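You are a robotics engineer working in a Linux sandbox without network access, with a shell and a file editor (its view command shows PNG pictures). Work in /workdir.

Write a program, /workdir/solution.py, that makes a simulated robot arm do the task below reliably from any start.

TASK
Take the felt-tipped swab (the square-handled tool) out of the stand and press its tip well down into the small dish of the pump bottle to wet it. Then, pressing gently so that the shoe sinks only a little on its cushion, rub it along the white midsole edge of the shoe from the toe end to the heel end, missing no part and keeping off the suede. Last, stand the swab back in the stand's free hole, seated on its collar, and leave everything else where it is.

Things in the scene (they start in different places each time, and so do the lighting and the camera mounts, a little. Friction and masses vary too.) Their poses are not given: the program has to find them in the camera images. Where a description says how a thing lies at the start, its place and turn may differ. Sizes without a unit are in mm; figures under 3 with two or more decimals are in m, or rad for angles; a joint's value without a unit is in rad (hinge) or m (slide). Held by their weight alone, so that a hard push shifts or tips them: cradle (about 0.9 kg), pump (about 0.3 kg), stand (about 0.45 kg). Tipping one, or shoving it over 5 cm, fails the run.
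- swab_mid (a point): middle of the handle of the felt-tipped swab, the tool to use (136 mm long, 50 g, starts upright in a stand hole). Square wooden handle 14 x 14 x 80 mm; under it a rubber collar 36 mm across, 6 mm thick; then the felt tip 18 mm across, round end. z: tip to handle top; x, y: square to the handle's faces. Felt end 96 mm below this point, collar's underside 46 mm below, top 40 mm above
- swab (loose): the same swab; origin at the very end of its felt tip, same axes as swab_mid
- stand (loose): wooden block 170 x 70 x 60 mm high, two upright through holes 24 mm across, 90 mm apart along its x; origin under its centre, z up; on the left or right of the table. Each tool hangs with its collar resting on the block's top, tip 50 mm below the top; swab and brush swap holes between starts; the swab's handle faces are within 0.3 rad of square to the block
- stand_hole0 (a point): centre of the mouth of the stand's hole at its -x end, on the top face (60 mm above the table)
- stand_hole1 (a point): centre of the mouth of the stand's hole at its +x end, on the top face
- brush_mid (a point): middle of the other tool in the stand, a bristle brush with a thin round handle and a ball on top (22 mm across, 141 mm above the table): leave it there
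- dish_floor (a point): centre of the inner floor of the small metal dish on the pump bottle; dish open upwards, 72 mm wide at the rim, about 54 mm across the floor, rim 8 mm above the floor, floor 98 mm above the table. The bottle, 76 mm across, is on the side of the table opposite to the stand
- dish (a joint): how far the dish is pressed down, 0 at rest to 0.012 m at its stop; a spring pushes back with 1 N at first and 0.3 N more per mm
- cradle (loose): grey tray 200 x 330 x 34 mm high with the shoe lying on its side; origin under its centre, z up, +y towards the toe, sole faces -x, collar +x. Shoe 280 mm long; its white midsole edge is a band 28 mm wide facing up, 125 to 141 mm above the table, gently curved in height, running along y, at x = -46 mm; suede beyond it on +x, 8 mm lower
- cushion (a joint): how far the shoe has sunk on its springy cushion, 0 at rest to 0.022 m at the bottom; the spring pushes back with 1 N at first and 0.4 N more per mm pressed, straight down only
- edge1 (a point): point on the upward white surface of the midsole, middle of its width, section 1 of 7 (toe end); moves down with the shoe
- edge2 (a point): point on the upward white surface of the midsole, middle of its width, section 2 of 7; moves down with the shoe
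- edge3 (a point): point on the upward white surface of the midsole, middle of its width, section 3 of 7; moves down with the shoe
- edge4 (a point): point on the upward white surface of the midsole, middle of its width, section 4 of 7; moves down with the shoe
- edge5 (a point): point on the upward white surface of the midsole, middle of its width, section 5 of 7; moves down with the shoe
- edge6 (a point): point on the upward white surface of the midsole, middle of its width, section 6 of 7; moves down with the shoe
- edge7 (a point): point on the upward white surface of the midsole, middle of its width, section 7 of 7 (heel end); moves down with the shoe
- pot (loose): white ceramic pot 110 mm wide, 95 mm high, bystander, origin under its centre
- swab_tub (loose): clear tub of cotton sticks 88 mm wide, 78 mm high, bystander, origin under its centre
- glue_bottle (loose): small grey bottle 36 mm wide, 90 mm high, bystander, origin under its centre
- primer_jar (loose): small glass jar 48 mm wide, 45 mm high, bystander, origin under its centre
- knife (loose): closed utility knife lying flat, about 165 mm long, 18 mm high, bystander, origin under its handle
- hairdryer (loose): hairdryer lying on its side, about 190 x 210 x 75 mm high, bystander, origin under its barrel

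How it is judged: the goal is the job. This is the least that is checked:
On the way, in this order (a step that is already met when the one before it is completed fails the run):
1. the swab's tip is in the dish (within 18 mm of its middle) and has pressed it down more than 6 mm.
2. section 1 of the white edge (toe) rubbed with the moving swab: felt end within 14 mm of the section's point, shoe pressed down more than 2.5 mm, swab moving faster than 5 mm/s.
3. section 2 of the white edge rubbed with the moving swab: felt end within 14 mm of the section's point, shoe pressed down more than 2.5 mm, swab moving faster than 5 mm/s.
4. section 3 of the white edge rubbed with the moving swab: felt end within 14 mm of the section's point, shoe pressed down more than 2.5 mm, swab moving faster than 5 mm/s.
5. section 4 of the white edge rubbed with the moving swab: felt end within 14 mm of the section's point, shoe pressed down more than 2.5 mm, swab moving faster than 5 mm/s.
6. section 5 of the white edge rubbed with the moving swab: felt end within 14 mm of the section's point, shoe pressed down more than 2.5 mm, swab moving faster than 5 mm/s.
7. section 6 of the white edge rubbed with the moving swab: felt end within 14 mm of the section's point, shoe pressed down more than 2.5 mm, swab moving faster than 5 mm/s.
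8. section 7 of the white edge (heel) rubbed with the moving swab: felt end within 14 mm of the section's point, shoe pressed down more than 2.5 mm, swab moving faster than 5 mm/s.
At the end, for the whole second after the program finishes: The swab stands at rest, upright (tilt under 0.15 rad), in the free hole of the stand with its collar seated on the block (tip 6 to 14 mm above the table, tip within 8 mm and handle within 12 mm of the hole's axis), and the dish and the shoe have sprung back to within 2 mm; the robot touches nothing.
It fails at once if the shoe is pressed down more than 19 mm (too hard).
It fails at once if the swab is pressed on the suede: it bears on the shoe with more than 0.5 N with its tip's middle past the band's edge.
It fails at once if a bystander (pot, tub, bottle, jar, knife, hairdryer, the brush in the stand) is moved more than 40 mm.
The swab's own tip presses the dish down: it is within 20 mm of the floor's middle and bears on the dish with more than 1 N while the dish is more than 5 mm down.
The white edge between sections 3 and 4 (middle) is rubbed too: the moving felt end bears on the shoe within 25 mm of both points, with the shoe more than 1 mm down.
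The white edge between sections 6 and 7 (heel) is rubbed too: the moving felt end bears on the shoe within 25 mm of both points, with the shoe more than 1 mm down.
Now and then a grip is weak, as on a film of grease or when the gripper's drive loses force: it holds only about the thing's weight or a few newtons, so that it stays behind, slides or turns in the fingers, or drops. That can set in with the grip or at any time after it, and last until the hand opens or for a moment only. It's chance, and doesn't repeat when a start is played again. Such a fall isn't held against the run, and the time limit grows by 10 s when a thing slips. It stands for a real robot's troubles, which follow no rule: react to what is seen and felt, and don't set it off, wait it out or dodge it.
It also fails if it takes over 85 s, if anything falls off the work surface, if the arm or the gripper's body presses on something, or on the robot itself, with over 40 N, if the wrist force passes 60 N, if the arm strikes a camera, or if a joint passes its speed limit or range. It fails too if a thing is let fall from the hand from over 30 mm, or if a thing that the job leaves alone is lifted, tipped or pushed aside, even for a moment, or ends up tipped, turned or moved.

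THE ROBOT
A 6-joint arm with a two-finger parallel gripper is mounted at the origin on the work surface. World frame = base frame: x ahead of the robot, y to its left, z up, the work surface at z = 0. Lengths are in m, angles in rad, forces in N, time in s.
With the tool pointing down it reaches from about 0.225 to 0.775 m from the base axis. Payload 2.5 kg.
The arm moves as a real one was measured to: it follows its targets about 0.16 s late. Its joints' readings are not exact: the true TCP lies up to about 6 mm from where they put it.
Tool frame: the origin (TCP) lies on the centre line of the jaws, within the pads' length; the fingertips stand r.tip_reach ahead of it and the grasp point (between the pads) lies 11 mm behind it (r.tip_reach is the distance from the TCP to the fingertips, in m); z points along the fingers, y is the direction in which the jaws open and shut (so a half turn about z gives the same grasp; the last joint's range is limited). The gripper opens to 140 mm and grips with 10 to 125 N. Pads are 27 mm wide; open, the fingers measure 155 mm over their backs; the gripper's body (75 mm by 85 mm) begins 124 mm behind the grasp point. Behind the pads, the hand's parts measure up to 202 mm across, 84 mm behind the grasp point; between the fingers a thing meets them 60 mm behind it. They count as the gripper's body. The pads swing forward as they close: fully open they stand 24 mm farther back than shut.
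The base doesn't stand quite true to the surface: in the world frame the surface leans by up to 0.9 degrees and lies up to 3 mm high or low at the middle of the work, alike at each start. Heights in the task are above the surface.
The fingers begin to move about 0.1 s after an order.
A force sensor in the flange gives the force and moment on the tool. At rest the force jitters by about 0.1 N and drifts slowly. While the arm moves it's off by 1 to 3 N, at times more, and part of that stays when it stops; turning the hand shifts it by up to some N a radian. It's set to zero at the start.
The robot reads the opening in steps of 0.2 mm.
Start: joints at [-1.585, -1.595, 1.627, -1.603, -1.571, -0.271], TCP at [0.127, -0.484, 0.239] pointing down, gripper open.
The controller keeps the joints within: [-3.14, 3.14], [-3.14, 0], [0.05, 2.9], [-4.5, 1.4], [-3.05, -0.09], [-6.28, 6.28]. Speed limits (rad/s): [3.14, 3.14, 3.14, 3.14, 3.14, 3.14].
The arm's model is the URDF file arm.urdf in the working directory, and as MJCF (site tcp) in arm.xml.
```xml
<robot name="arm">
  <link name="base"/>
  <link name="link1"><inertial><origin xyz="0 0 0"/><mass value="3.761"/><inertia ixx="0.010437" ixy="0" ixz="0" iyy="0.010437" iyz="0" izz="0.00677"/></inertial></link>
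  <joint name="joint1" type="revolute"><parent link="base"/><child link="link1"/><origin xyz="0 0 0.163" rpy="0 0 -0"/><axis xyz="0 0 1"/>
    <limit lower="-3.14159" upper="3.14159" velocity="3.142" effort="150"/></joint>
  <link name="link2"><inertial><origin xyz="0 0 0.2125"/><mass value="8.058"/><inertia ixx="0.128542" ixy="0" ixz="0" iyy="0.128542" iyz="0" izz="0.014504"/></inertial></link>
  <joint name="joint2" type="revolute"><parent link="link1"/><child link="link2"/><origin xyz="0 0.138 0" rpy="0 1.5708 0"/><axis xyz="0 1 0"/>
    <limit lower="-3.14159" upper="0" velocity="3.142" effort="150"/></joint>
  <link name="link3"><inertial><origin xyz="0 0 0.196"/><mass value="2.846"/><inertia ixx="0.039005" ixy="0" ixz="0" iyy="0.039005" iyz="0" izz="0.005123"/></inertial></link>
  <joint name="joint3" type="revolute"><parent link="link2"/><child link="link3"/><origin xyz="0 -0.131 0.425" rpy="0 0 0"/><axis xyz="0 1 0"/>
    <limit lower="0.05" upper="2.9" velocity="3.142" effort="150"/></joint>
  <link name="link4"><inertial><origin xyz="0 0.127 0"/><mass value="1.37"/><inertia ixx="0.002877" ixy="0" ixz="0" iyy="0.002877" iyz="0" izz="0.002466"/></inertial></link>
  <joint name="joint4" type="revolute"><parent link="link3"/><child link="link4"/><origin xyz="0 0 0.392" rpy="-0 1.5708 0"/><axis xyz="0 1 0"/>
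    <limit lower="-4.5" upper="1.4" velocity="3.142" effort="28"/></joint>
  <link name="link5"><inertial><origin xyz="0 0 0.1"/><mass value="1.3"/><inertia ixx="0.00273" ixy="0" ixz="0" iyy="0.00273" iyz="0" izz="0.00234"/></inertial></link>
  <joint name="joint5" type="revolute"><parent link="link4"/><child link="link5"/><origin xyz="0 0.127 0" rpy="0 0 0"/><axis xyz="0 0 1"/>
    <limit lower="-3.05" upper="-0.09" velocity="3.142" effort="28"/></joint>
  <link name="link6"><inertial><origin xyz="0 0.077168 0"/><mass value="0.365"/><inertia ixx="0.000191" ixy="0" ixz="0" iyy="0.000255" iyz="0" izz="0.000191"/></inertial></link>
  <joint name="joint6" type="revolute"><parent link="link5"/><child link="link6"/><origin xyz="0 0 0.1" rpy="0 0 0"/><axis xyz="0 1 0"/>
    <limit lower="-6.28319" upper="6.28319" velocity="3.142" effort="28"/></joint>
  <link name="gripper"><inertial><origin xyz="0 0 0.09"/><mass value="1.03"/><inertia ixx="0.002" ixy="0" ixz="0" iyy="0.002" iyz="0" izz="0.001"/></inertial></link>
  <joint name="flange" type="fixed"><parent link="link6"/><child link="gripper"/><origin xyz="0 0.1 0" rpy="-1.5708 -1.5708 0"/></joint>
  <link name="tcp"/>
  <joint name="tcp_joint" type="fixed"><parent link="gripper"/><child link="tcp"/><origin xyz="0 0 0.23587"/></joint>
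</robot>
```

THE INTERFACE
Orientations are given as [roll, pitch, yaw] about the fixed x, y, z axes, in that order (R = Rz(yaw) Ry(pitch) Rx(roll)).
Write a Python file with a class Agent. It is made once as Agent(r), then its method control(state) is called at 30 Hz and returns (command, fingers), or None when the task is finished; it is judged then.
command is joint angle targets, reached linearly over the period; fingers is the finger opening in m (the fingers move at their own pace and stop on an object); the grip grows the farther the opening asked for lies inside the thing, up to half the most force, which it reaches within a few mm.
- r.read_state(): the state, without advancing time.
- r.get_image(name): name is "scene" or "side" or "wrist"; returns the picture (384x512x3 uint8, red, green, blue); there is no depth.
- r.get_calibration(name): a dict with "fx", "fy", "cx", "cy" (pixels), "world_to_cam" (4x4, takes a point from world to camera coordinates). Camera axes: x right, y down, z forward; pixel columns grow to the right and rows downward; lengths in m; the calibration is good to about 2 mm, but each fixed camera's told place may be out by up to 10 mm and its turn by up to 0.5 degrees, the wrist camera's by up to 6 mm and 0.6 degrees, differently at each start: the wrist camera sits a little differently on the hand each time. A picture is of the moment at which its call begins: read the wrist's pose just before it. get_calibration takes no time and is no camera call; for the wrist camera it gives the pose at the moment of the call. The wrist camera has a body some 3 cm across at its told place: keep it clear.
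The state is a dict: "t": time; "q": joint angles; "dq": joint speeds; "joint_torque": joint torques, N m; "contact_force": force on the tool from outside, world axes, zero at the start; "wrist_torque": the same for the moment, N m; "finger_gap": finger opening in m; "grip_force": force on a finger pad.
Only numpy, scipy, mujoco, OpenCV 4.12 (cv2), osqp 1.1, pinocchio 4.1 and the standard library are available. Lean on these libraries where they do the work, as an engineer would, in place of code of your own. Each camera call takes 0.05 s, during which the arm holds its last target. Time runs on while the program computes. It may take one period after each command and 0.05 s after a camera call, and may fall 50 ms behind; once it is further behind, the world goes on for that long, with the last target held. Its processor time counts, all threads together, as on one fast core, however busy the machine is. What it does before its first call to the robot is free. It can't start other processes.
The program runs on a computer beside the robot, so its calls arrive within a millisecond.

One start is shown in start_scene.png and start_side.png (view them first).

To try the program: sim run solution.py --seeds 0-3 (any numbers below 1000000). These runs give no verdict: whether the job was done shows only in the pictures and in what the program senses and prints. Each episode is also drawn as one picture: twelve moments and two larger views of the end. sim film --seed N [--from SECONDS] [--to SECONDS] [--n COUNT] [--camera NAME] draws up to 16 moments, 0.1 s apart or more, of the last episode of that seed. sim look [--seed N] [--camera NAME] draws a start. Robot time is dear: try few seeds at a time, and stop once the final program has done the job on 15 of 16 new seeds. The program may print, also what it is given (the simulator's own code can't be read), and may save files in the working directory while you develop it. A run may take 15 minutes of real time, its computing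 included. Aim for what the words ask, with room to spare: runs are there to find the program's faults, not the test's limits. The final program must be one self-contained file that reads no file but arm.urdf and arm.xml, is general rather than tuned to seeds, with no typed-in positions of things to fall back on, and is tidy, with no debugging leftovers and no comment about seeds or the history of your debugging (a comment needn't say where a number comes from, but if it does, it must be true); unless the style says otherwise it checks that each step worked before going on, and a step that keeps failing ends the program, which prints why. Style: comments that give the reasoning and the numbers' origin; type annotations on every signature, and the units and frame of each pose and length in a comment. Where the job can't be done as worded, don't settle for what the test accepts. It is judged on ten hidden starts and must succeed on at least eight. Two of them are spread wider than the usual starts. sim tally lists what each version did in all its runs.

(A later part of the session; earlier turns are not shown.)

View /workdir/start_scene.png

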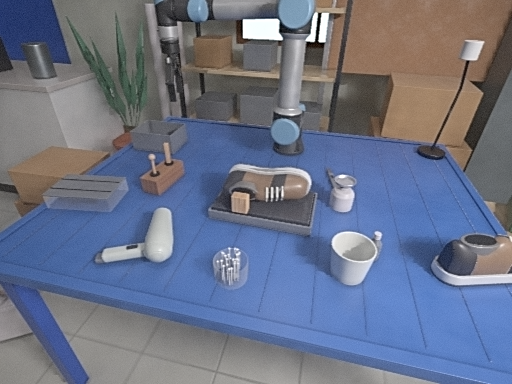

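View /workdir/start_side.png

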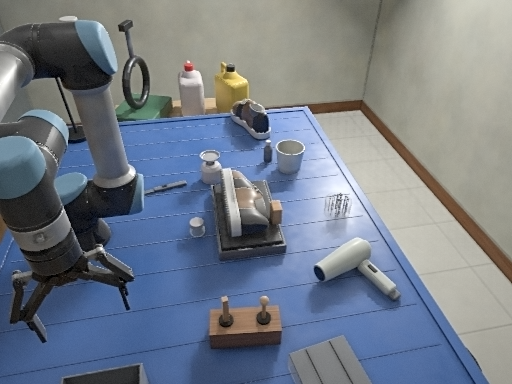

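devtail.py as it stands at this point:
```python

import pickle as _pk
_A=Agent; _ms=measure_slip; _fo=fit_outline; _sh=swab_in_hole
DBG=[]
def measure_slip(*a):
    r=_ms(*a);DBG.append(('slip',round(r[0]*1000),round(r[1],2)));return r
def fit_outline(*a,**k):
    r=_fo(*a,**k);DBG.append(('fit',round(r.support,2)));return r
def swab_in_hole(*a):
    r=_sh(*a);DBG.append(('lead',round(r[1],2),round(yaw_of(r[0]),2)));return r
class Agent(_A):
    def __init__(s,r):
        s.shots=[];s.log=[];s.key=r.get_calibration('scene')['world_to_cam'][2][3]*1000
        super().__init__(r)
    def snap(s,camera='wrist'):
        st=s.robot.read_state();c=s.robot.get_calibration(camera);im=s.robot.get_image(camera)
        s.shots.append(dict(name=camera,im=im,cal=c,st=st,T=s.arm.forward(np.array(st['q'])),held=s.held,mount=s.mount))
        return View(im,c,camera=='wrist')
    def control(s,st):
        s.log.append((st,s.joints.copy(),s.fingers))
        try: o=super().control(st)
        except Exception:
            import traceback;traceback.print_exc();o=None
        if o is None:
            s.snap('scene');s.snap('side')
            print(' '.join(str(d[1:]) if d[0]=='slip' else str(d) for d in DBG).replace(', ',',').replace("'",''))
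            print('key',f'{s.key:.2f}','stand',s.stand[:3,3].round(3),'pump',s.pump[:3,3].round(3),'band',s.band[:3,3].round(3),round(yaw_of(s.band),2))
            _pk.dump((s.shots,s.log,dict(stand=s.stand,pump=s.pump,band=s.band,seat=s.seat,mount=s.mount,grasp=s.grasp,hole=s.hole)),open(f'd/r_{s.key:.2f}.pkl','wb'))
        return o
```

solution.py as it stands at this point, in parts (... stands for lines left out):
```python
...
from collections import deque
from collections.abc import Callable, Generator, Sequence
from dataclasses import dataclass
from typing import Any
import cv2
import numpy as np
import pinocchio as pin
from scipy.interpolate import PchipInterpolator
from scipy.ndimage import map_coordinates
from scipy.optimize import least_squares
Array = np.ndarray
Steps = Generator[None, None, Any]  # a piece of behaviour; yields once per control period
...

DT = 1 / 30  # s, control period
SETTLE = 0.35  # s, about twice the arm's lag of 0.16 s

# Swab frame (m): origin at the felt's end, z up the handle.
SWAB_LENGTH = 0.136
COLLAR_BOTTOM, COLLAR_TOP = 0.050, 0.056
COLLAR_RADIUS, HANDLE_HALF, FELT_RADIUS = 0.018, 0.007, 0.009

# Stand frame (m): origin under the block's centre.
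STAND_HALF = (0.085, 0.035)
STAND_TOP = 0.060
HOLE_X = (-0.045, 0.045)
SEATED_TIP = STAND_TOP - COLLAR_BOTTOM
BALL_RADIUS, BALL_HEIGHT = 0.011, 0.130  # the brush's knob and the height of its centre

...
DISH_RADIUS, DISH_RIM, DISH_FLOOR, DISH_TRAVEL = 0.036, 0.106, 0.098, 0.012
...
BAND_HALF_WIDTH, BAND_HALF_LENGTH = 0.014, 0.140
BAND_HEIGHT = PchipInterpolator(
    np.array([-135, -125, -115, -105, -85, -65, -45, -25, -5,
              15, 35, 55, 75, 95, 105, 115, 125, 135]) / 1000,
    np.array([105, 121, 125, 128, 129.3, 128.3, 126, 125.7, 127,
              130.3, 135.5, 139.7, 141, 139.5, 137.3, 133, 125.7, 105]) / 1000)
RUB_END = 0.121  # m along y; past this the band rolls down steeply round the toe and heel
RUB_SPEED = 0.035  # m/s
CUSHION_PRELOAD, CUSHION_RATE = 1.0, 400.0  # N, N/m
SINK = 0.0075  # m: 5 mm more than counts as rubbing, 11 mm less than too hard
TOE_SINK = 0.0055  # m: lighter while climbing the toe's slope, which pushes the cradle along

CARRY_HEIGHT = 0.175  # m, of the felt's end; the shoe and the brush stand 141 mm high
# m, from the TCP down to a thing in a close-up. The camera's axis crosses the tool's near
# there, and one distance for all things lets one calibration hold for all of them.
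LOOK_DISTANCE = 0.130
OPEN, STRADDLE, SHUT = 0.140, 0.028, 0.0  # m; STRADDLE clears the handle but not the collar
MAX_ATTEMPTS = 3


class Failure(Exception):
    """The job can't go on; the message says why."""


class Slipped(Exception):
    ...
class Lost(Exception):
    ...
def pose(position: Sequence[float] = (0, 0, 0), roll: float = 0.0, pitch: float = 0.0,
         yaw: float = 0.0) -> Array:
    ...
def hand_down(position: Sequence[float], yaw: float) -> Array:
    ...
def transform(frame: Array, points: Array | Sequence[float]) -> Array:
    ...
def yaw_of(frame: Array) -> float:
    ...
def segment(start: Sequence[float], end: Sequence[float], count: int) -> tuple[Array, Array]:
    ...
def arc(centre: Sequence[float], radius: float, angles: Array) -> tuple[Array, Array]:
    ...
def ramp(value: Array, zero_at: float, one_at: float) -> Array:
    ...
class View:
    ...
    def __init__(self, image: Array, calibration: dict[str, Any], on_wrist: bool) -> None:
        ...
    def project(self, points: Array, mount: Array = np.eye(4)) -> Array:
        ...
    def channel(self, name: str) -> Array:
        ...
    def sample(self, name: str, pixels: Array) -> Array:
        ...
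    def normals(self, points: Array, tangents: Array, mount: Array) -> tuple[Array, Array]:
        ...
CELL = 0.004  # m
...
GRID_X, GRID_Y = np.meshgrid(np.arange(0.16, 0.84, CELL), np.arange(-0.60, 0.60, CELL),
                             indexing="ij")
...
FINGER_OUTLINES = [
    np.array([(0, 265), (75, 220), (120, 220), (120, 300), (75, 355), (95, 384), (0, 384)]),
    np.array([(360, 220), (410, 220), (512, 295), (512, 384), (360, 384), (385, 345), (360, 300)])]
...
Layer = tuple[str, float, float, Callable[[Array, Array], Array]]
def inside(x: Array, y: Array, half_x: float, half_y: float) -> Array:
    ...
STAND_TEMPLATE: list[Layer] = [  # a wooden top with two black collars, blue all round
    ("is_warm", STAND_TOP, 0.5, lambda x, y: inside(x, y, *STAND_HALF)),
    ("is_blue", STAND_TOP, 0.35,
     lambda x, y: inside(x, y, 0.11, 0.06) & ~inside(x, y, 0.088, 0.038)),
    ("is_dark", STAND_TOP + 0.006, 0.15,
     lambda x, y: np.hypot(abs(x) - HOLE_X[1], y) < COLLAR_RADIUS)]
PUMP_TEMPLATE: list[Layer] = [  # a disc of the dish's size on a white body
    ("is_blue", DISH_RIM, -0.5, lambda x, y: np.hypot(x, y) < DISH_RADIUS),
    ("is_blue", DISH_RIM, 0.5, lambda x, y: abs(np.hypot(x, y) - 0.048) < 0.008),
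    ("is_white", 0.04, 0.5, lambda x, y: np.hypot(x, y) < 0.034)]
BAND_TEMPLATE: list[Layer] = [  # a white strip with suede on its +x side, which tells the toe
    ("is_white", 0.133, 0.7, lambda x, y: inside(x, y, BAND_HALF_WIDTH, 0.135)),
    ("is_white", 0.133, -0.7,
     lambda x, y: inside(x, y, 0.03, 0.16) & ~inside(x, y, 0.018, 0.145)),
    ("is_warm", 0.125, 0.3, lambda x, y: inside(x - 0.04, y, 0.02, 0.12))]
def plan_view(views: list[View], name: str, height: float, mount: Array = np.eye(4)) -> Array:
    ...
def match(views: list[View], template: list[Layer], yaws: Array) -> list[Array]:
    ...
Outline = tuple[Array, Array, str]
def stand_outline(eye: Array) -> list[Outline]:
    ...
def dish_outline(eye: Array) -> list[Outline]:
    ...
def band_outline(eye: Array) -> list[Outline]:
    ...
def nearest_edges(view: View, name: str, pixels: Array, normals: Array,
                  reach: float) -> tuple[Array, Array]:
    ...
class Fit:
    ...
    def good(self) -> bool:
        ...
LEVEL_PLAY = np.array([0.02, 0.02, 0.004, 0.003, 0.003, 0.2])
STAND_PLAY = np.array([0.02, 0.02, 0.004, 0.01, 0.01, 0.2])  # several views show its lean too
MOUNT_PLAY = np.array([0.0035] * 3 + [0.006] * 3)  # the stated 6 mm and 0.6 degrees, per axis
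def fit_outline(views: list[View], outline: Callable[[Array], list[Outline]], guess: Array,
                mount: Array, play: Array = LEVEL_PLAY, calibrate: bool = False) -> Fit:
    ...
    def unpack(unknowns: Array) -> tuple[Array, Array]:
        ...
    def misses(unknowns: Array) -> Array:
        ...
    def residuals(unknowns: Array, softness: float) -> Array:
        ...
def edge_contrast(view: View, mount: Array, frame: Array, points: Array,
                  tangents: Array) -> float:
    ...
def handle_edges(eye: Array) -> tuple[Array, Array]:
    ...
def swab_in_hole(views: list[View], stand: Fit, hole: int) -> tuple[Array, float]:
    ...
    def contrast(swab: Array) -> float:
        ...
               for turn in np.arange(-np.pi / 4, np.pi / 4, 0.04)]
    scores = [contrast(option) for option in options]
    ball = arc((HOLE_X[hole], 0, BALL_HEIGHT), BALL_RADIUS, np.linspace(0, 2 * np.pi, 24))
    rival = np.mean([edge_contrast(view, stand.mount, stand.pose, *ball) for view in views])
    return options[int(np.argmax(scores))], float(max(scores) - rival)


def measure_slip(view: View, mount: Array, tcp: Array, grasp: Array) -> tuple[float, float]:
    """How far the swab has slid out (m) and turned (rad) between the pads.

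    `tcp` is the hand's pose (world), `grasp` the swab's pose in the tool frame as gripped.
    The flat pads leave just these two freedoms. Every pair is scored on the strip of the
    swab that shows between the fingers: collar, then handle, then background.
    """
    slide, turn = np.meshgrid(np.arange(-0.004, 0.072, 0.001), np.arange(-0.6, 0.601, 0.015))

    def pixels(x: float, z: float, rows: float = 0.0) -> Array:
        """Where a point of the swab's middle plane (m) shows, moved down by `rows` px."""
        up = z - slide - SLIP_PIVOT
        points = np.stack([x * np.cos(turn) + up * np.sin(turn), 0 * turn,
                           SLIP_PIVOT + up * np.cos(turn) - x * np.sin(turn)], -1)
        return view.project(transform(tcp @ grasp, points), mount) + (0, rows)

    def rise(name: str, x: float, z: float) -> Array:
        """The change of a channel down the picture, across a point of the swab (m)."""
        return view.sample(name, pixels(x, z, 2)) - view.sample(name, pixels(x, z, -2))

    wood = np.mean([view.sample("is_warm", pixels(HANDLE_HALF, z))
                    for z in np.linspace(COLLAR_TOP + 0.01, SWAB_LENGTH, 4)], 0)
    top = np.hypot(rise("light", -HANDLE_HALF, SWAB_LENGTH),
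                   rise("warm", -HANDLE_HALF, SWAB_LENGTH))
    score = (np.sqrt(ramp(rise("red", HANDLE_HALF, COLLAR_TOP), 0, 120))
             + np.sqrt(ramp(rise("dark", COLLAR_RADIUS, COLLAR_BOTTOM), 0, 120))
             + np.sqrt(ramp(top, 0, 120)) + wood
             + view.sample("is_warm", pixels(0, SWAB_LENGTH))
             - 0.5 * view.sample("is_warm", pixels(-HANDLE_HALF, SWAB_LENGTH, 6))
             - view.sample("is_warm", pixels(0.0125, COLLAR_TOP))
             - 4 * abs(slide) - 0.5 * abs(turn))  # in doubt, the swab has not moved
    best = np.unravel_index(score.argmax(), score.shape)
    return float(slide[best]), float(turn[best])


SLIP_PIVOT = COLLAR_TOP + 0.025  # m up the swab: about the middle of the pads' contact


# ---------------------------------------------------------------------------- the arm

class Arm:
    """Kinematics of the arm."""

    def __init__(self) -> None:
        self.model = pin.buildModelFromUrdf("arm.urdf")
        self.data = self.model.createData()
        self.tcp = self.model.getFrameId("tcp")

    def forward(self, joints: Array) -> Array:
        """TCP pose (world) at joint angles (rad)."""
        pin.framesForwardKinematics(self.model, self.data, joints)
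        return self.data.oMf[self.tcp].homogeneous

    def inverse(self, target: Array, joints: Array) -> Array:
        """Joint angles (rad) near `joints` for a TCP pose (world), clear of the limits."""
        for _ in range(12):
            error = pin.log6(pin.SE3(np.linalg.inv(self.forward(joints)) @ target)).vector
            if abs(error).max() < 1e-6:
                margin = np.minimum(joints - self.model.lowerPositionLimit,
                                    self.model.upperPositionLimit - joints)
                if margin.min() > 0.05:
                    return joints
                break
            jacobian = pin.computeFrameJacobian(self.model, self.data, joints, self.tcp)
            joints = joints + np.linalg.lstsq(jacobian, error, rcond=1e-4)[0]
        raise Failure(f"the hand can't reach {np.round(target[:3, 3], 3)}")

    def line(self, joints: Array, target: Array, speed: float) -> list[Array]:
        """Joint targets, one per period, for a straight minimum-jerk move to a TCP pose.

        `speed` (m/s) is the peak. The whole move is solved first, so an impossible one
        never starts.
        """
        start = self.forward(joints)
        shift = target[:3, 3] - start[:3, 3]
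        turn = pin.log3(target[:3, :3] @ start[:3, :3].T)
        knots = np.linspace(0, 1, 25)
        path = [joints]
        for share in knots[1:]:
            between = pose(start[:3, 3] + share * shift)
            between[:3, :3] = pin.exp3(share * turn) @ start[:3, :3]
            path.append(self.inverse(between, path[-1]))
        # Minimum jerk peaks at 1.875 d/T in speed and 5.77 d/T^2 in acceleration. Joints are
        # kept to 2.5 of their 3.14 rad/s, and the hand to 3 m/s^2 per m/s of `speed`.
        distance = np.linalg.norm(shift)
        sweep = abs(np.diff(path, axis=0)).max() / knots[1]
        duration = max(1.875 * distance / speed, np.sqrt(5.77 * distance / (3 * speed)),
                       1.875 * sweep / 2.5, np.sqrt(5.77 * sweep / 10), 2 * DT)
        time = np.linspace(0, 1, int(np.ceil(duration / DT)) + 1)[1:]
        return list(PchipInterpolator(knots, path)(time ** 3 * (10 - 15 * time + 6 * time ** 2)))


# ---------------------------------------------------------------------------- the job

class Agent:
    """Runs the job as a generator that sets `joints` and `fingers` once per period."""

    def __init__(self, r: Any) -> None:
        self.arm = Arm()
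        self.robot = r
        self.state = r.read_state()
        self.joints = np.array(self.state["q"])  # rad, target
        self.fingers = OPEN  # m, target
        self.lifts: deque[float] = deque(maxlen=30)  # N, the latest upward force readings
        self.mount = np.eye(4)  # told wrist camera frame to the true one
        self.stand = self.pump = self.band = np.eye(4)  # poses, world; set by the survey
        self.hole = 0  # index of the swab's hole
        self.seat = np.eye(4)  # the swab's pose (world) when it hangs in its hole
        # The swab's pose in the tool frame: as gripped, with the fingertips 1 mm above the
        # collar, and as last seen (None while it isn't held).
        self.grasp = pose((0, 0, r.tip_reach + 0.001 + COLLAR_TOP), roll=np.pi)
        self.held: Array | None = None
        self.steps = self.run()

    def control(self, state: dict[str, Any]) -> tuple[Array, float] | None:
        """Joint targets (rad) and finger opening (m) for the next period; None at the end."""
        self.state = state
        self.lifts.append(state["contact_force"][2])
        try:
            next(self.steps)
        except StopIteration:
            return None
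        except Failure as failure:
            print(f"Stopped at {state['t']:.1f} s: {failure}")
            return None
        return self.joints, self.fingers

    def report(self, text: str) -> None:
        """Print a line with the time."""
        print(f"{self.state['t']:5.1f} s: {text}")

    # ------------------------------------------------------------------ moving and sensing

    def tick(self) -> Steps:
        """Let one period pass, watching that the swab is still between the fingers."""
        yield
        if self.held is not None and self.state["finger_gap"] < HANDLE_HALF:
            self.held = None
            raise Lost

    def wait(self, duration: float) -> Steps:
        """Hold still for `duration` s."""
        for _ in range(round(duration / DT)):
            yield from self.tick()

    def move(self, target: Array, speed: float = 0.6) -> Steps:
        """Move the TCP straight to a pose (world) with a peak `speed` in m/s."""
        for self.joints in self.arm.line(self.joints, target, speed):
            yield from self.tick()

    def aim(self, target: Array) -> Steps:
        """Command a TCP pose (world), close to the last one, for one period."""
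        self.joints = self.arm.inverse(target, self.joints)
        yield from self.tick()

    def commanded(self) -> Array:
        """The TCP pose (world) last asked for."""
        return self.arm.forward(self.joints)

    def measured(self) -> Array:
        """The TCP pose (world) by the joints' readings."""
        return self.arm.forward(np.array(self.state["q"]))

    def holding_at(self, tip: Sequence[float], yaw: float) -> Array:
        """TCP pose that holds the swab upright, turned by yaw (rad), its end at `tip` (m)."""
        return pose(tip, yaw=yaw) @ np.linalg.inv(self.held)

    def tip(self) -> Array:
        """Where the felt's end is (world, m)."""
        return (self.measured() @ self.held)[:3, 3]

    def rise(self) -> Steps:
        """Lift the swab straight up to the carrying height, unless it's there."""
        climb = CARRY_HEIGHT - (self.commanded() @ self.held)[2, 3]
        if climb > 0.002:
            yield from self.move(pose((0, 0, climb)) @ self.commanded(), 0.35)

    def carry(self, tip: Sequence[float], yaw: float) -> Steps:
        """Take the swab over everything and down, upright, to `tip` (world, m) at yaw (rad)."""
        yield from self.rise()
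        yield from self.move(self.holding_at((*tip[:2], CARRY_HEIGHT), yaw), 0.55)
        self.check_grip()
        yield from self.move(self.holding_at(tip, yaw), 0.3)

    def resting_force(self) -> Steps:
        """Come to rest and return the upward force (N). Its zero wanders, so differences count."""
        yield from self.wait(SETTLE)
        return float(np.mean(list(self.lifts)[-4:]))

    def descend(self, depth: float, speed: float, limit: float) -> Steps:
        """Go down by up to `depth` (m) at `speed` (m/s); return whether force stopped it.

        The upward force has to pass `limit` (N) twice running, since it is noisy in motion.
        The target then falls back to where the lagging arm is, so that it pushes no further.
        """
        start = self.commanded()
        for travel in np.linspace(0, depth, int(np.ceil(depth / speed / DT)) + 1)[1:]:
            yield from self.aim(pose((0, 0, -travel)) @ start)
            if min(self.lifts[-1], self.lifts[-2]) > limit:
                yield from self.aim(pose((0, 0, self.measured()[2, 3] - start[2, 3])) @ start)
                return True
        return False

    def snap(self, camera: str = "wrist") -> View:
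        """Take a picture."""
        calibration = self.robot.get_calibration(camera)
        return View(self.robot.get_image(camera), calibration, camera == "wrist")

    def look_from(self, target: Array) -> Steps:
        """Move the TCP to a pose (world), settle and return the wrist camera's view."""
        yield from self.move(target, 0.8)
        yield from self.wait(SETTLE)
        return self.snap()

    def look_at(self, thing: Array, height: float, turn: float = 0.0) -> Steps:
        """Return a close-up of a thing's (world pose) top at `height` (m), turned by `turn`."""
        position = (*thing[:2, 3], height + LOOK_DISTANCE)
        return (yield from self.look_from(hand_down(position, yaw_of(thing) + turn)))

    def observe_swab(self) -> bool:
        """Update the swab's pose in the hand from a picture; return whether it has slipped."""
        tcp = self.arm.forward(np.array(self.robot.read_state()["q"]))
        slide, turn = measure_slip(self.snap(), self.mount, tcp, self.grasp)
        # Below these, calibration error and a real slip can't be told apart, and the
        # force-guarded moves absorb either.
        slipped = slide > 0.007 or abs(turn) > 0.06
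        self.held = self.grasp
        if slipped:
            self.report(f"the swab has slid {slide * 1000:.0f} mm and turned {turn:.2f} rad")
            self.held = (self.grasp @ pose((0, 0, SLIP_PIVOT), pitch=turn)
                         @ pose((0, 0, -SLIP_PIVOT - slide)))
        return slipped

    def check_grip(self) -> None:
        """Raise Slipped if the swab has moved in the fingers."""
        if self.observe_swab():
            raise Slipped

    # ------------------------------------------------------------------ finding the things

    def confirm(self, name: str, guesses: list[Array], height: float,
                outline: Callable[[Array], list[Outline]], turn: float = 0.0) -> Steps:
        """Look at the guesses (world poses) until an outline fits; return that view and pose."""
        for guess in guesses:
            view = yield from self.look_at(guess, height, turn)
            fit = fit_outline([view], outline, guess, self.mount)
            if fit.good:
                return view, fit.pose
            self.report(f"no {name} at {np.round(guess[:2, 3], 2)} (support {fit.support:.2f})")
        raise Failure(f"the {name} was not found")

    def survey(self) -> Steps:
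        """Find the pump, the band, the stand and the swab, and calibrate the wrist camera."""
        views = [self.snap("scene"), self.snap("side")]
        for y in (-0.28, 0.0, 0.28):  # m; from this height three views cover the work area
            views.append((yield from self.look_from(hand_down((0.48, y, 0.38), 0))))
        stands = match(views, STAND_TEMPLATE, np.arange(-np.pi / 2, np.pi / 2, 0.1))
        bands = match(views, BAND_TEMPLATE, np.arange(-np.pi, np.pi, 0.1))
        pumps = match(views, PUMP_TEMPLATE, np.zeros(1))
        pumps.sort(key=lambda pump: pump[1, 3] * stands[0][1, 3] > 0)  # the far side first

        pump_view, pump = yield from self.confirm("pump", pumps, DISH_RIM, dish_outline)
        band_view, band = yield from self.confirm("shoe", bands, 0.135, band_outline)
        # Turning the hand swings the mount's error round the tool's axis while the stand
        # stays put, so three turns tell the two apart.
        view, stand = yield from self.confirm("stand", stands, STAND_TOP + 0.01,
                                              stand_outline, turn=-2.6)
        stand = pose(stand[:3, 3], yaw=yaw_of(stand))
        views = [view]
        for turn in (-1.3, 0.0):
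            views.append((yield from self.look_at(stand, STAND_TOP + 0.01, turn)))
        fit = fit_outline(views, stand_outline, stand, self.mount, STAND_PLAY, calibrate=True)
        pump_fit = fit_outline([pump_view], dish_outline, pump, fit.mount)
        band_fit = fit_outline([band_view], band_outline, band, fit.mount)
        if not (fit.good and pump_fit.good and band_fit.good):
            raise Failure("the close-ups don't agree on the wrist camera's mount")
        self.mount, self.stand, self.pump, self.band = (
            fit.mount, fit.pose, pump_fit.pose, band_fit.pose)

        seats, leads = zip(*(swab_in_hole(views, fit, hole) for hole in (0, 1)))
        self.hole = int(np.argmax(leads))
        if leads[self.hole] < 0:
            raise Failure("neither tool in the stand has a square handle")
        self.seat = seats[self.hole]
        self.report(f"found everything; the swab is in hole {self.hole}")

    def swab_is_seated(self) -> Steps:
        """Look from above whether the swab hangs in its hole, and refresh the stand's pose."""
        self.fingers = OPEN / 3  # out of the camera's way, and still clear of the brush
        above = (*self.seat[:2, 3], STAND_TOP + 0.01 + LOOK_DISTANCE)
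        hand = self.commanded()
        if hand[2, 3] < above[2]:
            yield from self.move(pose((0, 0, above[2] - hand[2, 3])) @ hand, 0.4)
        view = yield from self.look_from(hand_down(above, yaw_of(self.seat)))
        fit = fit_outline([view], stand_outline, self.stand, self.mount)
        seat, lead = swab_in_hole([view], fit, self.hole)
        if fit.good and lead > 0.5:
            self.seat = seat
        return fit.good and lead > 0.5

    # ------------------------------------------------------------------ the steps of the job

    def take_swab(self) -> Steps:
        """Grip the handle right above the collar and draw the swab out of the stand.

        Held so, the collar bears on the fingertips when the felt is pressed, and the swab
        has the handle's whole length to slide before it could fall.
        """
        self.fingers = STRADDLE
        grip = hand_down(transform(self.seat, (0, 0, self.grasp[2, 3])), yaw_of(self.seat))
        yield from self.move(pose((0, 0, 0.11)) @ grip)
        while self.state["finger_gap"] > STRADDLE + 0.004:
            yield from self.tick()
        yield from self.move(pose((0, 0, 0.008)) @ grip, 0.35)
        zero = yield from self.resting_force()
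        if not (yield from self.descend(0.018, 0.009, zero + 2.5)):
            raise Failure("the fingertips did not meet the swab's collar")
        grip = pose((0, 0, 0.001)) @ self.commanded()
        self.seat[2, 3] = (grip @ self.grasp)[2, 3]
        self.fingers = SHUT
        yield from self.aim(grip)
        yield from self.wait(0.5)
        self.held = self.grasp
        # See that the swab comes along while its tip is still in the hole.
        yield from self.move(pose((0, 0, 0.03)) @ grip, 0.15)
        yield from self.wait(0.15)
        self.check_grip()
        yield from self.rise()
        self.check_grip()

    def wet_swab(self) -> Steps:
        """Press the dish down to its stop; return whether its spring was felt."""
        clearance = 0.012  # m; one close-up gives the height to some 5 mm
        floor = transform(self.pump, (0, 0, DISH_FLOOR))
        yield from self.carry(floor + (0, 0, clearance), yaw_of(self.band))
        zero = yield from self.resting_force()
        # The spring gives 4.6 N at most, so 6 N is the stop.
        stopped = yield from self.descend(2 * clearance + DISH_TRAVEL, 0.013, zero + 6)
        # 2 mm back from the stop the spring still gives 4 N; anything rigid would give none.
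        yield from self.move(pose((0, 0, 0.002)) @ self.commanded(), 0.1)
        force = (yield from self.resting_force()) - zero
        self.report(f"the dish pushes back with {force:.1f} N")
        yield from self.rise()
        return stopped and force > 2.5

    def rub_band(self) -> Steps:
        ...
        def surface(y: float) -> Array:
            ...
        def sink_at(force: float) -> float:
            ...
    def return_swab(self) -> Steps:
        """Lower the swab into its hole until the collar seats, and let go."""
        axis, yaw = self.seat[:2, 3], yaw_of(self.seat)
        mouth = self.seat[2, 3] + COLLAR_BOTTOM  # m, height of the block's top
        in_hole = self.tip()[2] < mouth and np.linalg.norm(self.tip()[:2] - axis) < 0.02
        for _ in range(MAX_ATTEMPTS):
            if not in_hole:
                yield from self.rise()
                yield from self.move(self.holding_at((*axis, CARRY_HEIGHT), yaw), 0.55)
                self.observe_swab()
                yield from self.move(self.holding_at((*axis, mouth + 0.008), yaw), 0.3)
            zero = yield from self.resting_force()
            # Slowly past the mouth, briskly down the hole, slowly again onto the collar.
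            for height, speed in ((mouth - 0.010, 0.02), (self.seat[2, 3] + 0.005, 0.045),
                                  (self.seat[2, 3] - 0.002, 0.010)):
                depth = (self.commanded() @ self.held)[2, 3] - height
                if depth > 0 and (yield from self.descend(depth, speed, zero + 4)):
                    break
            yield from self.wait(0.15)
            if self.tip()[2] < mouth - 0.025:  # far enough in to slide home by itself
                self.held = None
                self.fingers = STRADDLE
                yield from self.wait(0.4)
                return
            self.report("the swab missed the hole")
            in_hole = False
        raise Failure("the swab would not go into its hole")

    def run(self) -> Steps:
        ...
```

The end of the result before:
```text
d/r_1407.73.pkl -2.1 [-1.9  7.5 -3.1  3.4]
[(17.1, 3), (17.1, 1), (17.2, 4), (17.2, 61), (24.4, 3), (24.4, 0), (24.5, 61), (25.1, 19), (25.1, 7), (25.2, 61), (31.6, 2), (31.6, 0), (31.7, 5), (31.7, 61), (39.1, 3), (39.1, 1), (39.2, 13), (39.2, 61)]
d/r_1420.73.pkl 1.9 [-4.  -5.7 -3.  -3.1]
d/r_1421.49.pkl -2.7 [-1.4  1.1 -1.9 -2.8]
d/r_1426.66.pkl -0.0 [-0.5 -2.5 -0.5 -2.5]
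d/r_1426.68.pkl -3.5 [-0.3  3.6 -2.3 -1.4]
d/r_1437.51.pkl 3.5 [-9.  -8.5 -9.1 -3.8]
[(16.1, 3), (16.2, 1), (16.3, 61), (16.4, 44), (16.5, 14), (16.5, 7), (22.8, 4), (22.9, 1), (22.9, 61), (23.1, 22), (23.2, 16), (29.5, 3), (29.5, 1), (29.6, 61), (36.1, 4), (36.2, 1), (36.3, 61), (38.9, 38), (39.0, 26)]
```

```bash
cd /workdir; python - <<'E'
s=open('solution.py').read()
a=s.index("def measure_slip");b=s.index("# ---------------------------------------------------------------------------- the arm")
s=s[:a]+'''def measure_slip(view: View, mount: Array, unmoved: Array) -> tuple[float, float]:
    """How far the swab has slid out (m) and turned (rad) from its `unmoved` pose (world).

    The flat pads leave it just these two freedoms. Each pair is scored on the strip of the
    picture between the fingers, which from the top down shows the black collar, the wooden
    handle and then the background.
    """
    slide, turn = np.meshgrid(np.arange(-0.002, 0.072, 0.001), np.arange(-60, 61) * 0.01)
    rows = np.arange(view.rgb.shape[0])

    def row_of(x: float, z: float) -> Array:
        """The rows in which a point of the swab's middle plane (m) would show."""
        up = z - slide - SLIP_PIVOT
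        points = np.stack([x * np.cos(turn) + up * np.sin(turn), 0 * turn,
                           SLIP_PIVOT + up * np.cos(turn) - x * np.sin(turn)], -1)
        return view.project(transform(unmoved, points), mount)[..., 1]

    def total(values: Array, first: Array, last: Array) -> Array:
        """Sum of values along the strip between two rows."""
        sums = np.cumsum(values)
        return np.interp(last, rows, sums) - np.interp(first, rows, sums)

    def rise(values: Array, row: Array) -> Array:
        """The change of values down the strip, across a row."""
        return np.interp(row + 2, rows, values) - np.interp(row - 2, rows, values)

    ends = view.project(transform(unmoved, [(HANDLE_HALF, 0, COLLAR_TOP), (0, 0, SWAB_LENGTH)]),
                        mount)
    columns = np.polyval(np.polyfit(ends[:, 1], ends[:, 0], 1), rows)
    hue, red = (np.mean([view.sample(name, np.c_[columns + dx, rows]) for dx in (-3, 0, 3)], 0)
                for name in ("hue", "red"))
    rim, base = row_of(COLLAR_RADIUS, COLLAR_BOTTOM), row_of(HANDLE_HALF, COLLAR_TOP)
    top = row_of(-HANDLE_HALF, SWAB_LENGTH)
    # Measured hue: collar -0.03 to 0.03, handle 0.05 to 0.2. Only contradictions are
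    # charged, row by row, since the background may be wood as well. Edges settle the rest.
    wood, not_wood = ramp(hue, 0.04, 0.10), ramp(hue, 0.04, -0.02)
    score = (-2 * total(not_wood, base, top) - total(wood, rim, base)
             - 0.5 * total(wood, top, top + 10)
             + 30 * np.clip(rise(hue, base), 0, 0.2) + 6 * np.clip(rise(np.log1p(red), base), 0, 1)
             + 30 * np.clip(-rise(hue, top), 0, 0.3)
             - 100 * abs(slide) - 25 * abs(turn))  # in doubt, the swab has not moved
    best = np.unravel_index(score.argmax(), score.shape)
    return float(slide[best]), float(turn[best])


'''+s[b:]
s=s.replace('''COLLAR_RADIUS, HANDLE_HALF, FELT_RADIUS = 0.018, 0.007, 0.009
''','''COLLAR_RADIUS, HANDLE_HALF, FELT_RADIUS = 0.018, 0.007, 0.009
SLIP_PIVOT = COLLAR_TOP + 0.030  # about the middle of the pads' contact
''')
s=s.replace("self.mount, tcp, self.grasp)","self.mount, tcp @ self.grasp)")
s=s.replace("slide > 0.007 or abs(turn) > 0.06","slide > 0.008 or abs(turn) > 0.06")
s=s.replace('''        self.seat[2, 3] = (grip @ self.grasp)[2, 3]
        self.fingers = SHUT
        yield from self.aim(grip)
        yield from self.wait(0.5)
        self.held = self.grasp
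        # See that the swab comes along while its tip is still in the hole.
        yield from self.move(pose((0, 0, 0.03)) @ grip, 0.15)
        yield from self.wait(0.15)
        self.check_grip()
        yield from self.rise()
        self.check_grip()
''','''        self.correct_heights((grip @ self.grasp)[2, 3] - self.seat[2, 3])
        yield from self.aim(grip)
        yield from self.close_hand()
        self.held = self.grasp
        yield from self.rise()
        self.check_grip()
''')
s=s.replace('''    # ------------------------------------------------------------------ the steps of the job
''','''    def correct_heights(self, error: float) -> None:
        """Raise the camera, and all it has seen, by the `error` (m) that a touch has shown.

        Turning the hand can't reveal how far along the tool the camera sits.
        """
        world_to_cam = np.array(self.robot.get_calibration("wrist")["world_to_cam"])
        self.mount = pose(world_to_cam[:3, :3] @ (0, 0, -error)) @ self.mount
        self.stand, self.seat, self.band = (
            pose((0, 0, error)) @ thing for thing in (self.stand, self.seat, self.band))

    # ------------------------------------------------------------------ the steps of the job

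    def close_hand(self) -> Steps:
        """Grip the handle, anew if the grip feels weak."""
        for _ in range(MAX_ATTEMPTS):
            self.fingers = STRADDLE
            while self.state["finger_gap"] < STRADDLE - 0.004:
                yield from self.tick()
            self.fingers = SHUT
            yield from self.wait(0.6)
            if self.state["grip_force"] > FIRM_GRIP:
                return
            self.report(f"the grip is weak, {self.state['grip_force']:.0f} N")
        raise Failure("the fingers get no firm grip on the swab")
''')
s=s.replace("MAX_ATTEMPTS = 3\n","FIRM_GRIP = 40.0  # N on a pad; a sound grip measures 61 N\nMAX_ATTEMPTS = 3\n")
s=s.replace("(self.seat[2, 3] + 0.005, 0.045),\n                                  (self.seat[2, 3] - 0.002, 0.010))","(self.seat[2, 3] + 0.004, 0.035),\n                                  (self.seat[2, 3] - 0.008, 0.009))")
open('solution.py','w').write(s)
E
cat > t.py <<'E'
import pickle,glob,time,numpy as np
from solution import *
arm=Arm()
for f in sorted(glob.glob('d/r_*')):
    S,L,D=pickle.load(open(f,'rb'));H=[s for s in S if s['held'] is not None and s['name']=='wrist']
    i=[l[2] for l in L].index(0.0)
    d=(arm.forward(L[i+3][1])@D['grasp'])[2,3]-transform(D['stand'],(HOLE_X[D['hole']],0,SEATED_TIP))[2];o=[];t=time.time()
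    for s in H:
        v=View(s['im'],s['cal'],True);M=pose(v.world_to_cam[:3,:3]@(0,0,-d))@D['mount']
        a,b=measure_slip(v,M,s['T']@D['grasp']);o.append(f'{a*1000:.0f}/{b*100:.0f}')
    print(f,*o,(time.time()-t)/len(H))
E
python t.py
```

```text
d/r_1407.73.pkl 3/-2 0/-10 1/-4 3/-1 4/-1 4/-2 3/-1 3/-1 3/-1 3/-1 3/-1 3/-2 3/-2 3/-2 3/-2 3/-1 3/-1 3/-1 3/-1 3/-1 4/-1 0.006868589492071243
d/r_1420.73.pkl -1/-6 3/0 4/-1 3/0 3/0 3/0 3/0 3/0 3/0 3/0 3/0 3/0 3/-1 3/0 3/0 3/0 3/0 3/0 0.005503535270690918
d/r_1421.49.pkl 3/0 3/0 2/0 3/0 3/0 3/-1 3/0 3/0 2/0 2/-1 2/0 2/0 2/0 2/0 2/0 2/0 2/0 3/0 0.005954715940687392
d/r_1426.66.pkl 2/1 1/2 1/1 2/0 1/1 1/1 1/1 2/0 1/1 2/0 2/0 1/1 1/1 2/0 1/1 1/0 1/0 1/2 0.005511124928792317
d/r_1426.68.pkl 2/-2 3/-1 3/-1 2/-1 2/-1 3/-1 3/-1 3/-1 3/-1 3/-1 3/-1 3/-1 2/-1 2/-1 2/-1 2/-1 2/-1 3/-1 0.0061940352121988935
d/r_1437.51.pkl 5/0 4/0 4/0 4/0 0.005974888801574707
```

```bash
cd /workdir; python - <<'E'
s=open('solution.py').read()
s=s.replace('''                yield from self.move(self.holding_at((*axis, CARRY_HEIGHT), yaw), 0.55)
                self.observe_swab()
''','''                yield from self.move(self.holding_at((*axis, CARRY_HEIGHT), yaw), 0.55)
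                if self.observe_swab():
                    # The block behind the handle can mislead: measure again beside it.
                    yield from self.rise()
                    yield from self.move(self.commanded() @ pose((0, 0.07, 0)), 0.4)
                    self.observe_swab()
                    yield from self.move(self.holding_at((*axis, CARRY_HEIGHT), yaw), 0.4)
''')
s=s.replace('''        in_hole = self.tip()[2] < mouth and np.linalg.norm(self.tip()[:2] - axis) < 0.02
''','').replace("            in_hole = False\n","")
a=s.index("            if not in_hole:\n");b=s.index("            zero = yield from self.resting_force()\n            # Slowly past")
s=s[:a]+''.join(l[4:] for l in s[a:b].splitlines(True)[1:])+s[b:]
open('solution.py','w').write(s)
s=open('devtail.py').read()
s=s.replace("            print('key'","""            print('weak',[(round(l[0]['t'],1),round(l[0]['grip_force'])) for l,m in zip(s.log[1:],s.log) if l[2]==0 and l[0]['finger_gap']<.02 and abs(l[0]['grip_force']-m[0]['grip_force'])>8])
            print('key'""")
s=s.replace("""print(' '.join(str(d[1:]) if d[0]=='slip' else str(d) for d in DBG).replace(', ',',').replace("'",''))""","""print(' '.join(f'{d[1]}/{d[2]*100:.0f}' if d[0]=='slip' else f'{d[0][0]}{d[1]}' for d in DBG))""")
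open('devtail.py','w').write(s)
E
cat solution.py devtail.py > dev.py; sim run dev.py --seeds 10-21 | grep -v -e drawn -e printed
```

```text
seed 10: ran (45.25 s, 0.85 s of it while the program computed)
  peaks (forces smoothed over 0.04 s; joint_speed as a share of its limit): {'wrist_N': 12.66, 'joint_speed': 0.75}
     13.3 s: found everything; the swab is in hole 0
     23.6 s: the dish pushes back with 3.8 N
     36.2 s: the shoe sank 4.5 to 8.5 mm
     43.8 s: done
    f1.0 f1.0 f0.92 f0.91 f1.0 f1.0 l1.79 l-1.6 2/1 2/0 2/0 2/0 2/0 2/0 2/0 2/1 2/0 2/0 2/0 2/0 2/0 2/0 2/0 2/0 2/1 f0.91 l3.15
    weak [(16.4, 61)]
    key 1412.36 stand [0.534 0.36  0.   ] pump [ 0.537 -0.321 -0.   ] band [ 0.497  0.072 -0.001] -0.16
seed 11: ran (42.58 s, 0.78 s of it while the program computed)
  peaks (forces smoothed over 0.04 s; joint_speed as a share of its limit): {'wrist_N': 14.98, 'joint_speed': 0.73}
     11.2 s: found everything; the swab is in hole 0
     21.7 s: the dish pushes back with 3.5 N
     33.5 s: the shoe sank 4.4 to 7.8 mm
     41.1 s: done
    f1.0 f1.0 f0.96 f0.98 f1.0 f1.0 l2.46 l-1.71 1/0 1/0 1/0 1/0 1/0 0/0 1/0 1/0 1/0 1/0 1/0 1/0 1/0 1/0 1/0 1/0 1/0 f0.92 l3.38
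    weak [(14.3, 62)]
    key 1410.00 stand [ 0.383 -0.341  0.001] pump [ 0.451  0.279 -0.   ] band [0.626 0.113 0.001] -0.22
seed 12: ran (46.28 s, 0.88 s of it while the program computed)
  peaks (forces smoothed over 0.04 s; joint_speed as a share of its limit): {'wrist_N': 16.32, 'joint_speed': 0.76}
     13.2 s: found everything; the swab is in hole 0
     24.5 s: the dish pushes back with 3.5 N
     37.0 s: the shoe sank 4.6 to 8.1 mm
     44.8 s: done
    f1.0 f1.0 f0.95 f0.97 f1.0 f1.0 l2.79 l-1.81 4/-1 4/0 4/-1 4/0 4/0 4/0 4/0 4/0 4/0 4/0 4/0 4/0 4/0 3/-1 3/0 4/0 4/-1 f0.92 l3.83
    weak [(17.0, 61)]
    key 1421.42 stand [ 0.448  0.443 -0.001] pump [ 0.399 -0.227 -0.001] band [ 0.512  0.108 -0.001] -0.15
seed 13: ran (76.11 s, 0.86 s of it while the program computed)
  peaks (forces smoothed over 0.04 s; joint_speed as a share of its limit): {'wrist_N': 17.66, 'joint_speed': 0.77}
     13.6 s: found everything; the swab is in hole 0
     20.8 s: the swab has slid -2 mm and turned 0.60 rad
     20.8 s: taking the swab back for a fresh grip
     35.2 s: the swab has slid -2 mm and turned 0.60 rad
     35.2 s: taking the swab back for a fresh grip
     37.5 s: the swab has slid -2 mm and turned -0.14 rad
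     54.5 s: the dish pushes back with 3.8 N
     66.8 s: the shoe sank 4.1 to 8.0 mm
     74.7 s: done
    f1.0 f1.0 f0.88 f0.91 f1.0 f1.0 l1.85 l-1.47 0/2 -2/60 0/-1 f0.94 l2.3 2/0 -2/60 -2/-14 3/-1 f0.91 l2.47 5/0 3/2 4/0 4/1 5/0 5/0 5/0 5/0 5/0 5/0 5/0 5/0 5/0 5/0 5/0 5/0 5/-1 f0.88 l2.1
    weak [(17.2, 61), (31.6, 61), (47.3, 61)]
    key 1440.83 stand [ 0.485  0.287 -0.   ] pump [ 0.412 -0.351 -0.001] band [ 0.584 -0.054  0.002] -0.11
seed 14: ran (42.99 s, 0.86 s of it while the program computed)
  peaks (forces smoothed over 0.04 s; joint_speed as a share of its limit): {'wrist_N': 12.84, 'joint_speed': 0.74}
     11.7 s: found everything; the swab is in hole 1
     22.5 s: the dish pushes back with 4.2 N
     34.5 s: the shoe sank 4.2 to 8.4 mm
     41.5 s: done
    f0.62 f1.0 f0.91 f0.93 f1.0 f1.0 l-1.27 l1.46 2/2 2/2 1/3 2/2 2/2 2/2 2/2 2/2 2/2 2/2 2/2 2/2 2/2 2/2 2/2 2/2 2/2 f0.75 l2.48
    weak [(15.1, 61)]
    key 1425.41 stand [ 0.474 -0.426  0.003] pump [ 0.461  0.211 -0.001] band [ 0.641 -0.105  0.002] 0.15
seed 15: ran (59.89 s, 0.71 s of it while the program computed)
  peaks (forces smoothed over 0.04 s; joint_speed as a share of its limit): {'wrist_N': 12.27, 'joint_speed': 0.74}
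     11.3 s: found everything; the swab is in hole 0
     18.8 s: the swab has slid 11 mm and turned 0.02 rad
     18.8 s: taking the swab back for a fresh grip
     21.5 s: the swab has slid 11 mm and turned 0.02 rad
     22.1 s: the swab has slid 11 mm and turned 0.02 rad
     39.3 s: the dish pushes back with 4.0 N
     51.2 s: the shoe sank 4.4 to 8.4 mm
     58.4 s: done
    f1.0 f1.0 f0.98 f0.95 f1.0 f1.0 l1.87 l-1.42 5/1 11/2 11/2 11/2 f0.94 l2.03 7/1 7/1 7/1 7/1 7/1 7/1 7/1 7/1 7/1 7/1 7/1 7/1 7/1 7/1 7/1 7/1 7/1 f0.95 l2.76
    weak [(15.1, 61), (16.6, 19), (16.7, 6), (16.8, 61), (31.7, 20), (31.7, 61)]
    key 1407.75 stand [ 0.501 -0.378  0.004] pump [ 0.493  0.304 -0.   ] band [0.659 0.019 0.002] -0.21
seed 16: ran (46.03 s, 0.79 s of it while the program computed)
  peaks (forces smoothed over 0.04 s; joint_speed as a share of its limit): {'wrist_N': 13.85, 'joint_speed': 0.78}
     13.2 s: found everything; the swab is in hole 0
     24.2 s: the dish pushes back with 3.9 N
     36.4 s: the shoe sank 3.6 to 8.8 mm
     44.6 s: done
    f1.0 f1.0 f0.93 f0.95 f1.0 f1.0 l2.14 l-1.58 3/0 2/2 2/1 2/2 2/1 2/1 3/1 3/1 3/1 3/1 3/1 3/1 2/2 2/2 2/2 2/1 3/0 f0.97 l2.66
    weak [(16.9, 61)]
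    key 1431.04 stand [ 0.452  0.397 -0.001] pump [ 0.493 -0.282 -0.001] band [ 0.572 -0.04   0.001] -0.08
seed 17: ran (71.42 s, 0.72 s of it while the program computed)
  peaks (forces smoothed over 0.04 s; joint_speed as a share of its limit): {'wrist_N': 13.62, 'joint_speed': 0.74}
     11.5 s: found everything; the swab is in hole 0
     18.9 s: the swab has slid -2 mm and turned 0.60 rad
     18.9 s: taking the swab back for a fresh grip
     33.0 s: the swab has slid -2 mm and turned 0.60 rad
     33.0 s: taking the swab back for a fresh grip
     51.0 s: the dish pushes back with 3.4 N
     62.9 s: the shoe sank 3.5 to 10.2 mm
     70.0 s: done
    f1.0 f1.0 f0.98 f0.98 f1.0 f1.0 l1.89 l-1.7 4/0 -2/60 2/0 f0.93 l2.6 3/0 -2/60 2/0 f0.92 l2.78 3/0 3/0 3/0 3/0 3/0 3/0 3/0 3/0 3/0 2/0 2/0 3/0 3/0 3/0 3/0 3/0 3/0 f0.9 l2.3
    weak [(15.3, 61), (29.4, 15), (29.5, 61), (43.7, 37), (43.7, 61)]
    key 1428.98 stand [ 0.454 -0.244  0.001] pump [ 0.497  0.372 -0.001] band [0.581 0.059 0.001] -0.07
seed 18: ran (42.94 s, 0.81 s of it while the program computed)
  peaks (forces smoothed over 0.04 s; joint_speed as a share of its limit): {'wrist_N': 14.89, 'joint_speed': 0.72}
     11.1 s: found everything; the swab is in hole 0
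     22.3 s: the dish pushes back with 3.9 N
     33.9 s: the shoe sank 4.1 to 7.8 mm
     41.5 s: done
    f1.0 f1.0 f0.97 f0.97 f1.0 f1.0 l1.77 l-0.99 2/1 2/2 2/3 2/1 2/1 1/2 2/1 2/1 2/2 2/1 2/2 2/2 2/1 2/1 2/1 2/2 2/1 f0.99 l3.08
    weak [(15.0, 61)]
    key 1417.63 stand [ 0.481 -0.354  0.003] pump [ 0.442  0.258 -0.001] band [0.631 0.127 0.001] -0.2
seed 19: ran (42.49 s, 0.69 s of it while the program computed)
  peaks (forces smoothed over 0.04 s; joint_speed as a share of its limit): {'wrist_N': 11.91, 'joint_speed': 0.73}
     11.6 s: found everything; the swab is in hole 1
     22.3 s: the dish pushes back with 2.9 N
     34.1 s: the shoe sank 5.6 to 7.7 mm
     41.0 s: done
    f1.0 f1.0 f0.97 f0.97 f1.0 f1.0 l-1.2 l1.65 0/0 0/0 0/0 -1/2 -1/2 0/1 -1/1 -1/0 0/0 0/1 -1/2 -1/2 -1/1 -1/0 0/0 0/0 0/0 f0.8 l2.93
    weak [(14.9, 61)]
    key 1441.31 stand [ 0.517 -0.323  0.003] pump [ 0.52   0.325 -0.001] band [ 0.527 -0.044  0.   ] -0.21
seed 20: ran (43.16 s, 0.82 s of it while the program computed)
  peaks (forces smoothed over 0.04 s; joint_speed as a share of its limit): {'wrist_N': 15.23, 'joint_speed': 0.72}
     11.3 s: found everything; the swab is in hole 0
     22.4 s: the dish pushes back with 3.7 N
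     34.3 s: the shoe sank 5.3 to 8.2 mm
     41.7 s: done
    f1.0 f1.0 f0.98 f0.98 f1.0 f1.0 l1.73 l-1.51 4/1 4/3 3/4 4/3 4/3 4/3 4/3 4/3 4/3 4/3 5/2 4/3 4/3 4/3 4/3 4/3 4/1 f0.99 l2.83
    weak [(14.9, 61)]
    key 1429.08 stand [ 0.425 -0.454  0.003] pump [ 0.449  0.203 -0.   ] band [ 0.62  -0.078  0.002] 0.0
seed 21: ran (42.76 s, 0.76 s of it while the program computed)
  peaks (forces smoothed over 0.04 s; joint_speed as a share of its limit): {'wrist_N': 11.85, 'joint_speed': 0.75}
     11.7 s: found everything; the swab is in hole 1
     22.6 s: the dish pushes back with 2.7 N
     34.5 s: the shoe sank 4.7 to 8.4 mm
     41.3 s: done
    f1.0 f1.0 f0.91 f0.96 f1.0 f1.0 l-1.17 l1.78 3/0 3/0 3/1 3/1 3/0 3/0 3/0 3/0 3/1 3/0 3/0 3/0 3/0 3/0 3/0 3/0 3/0 f0.77 l3.18
    weak [(15.3, 61)]
    key 1418.58 stand [ 0.512 -0.338  0.003] pump [ 0.54   0.282 -0.001] band [ 0.581 -0.097  0.001] -0.19
12 run
```

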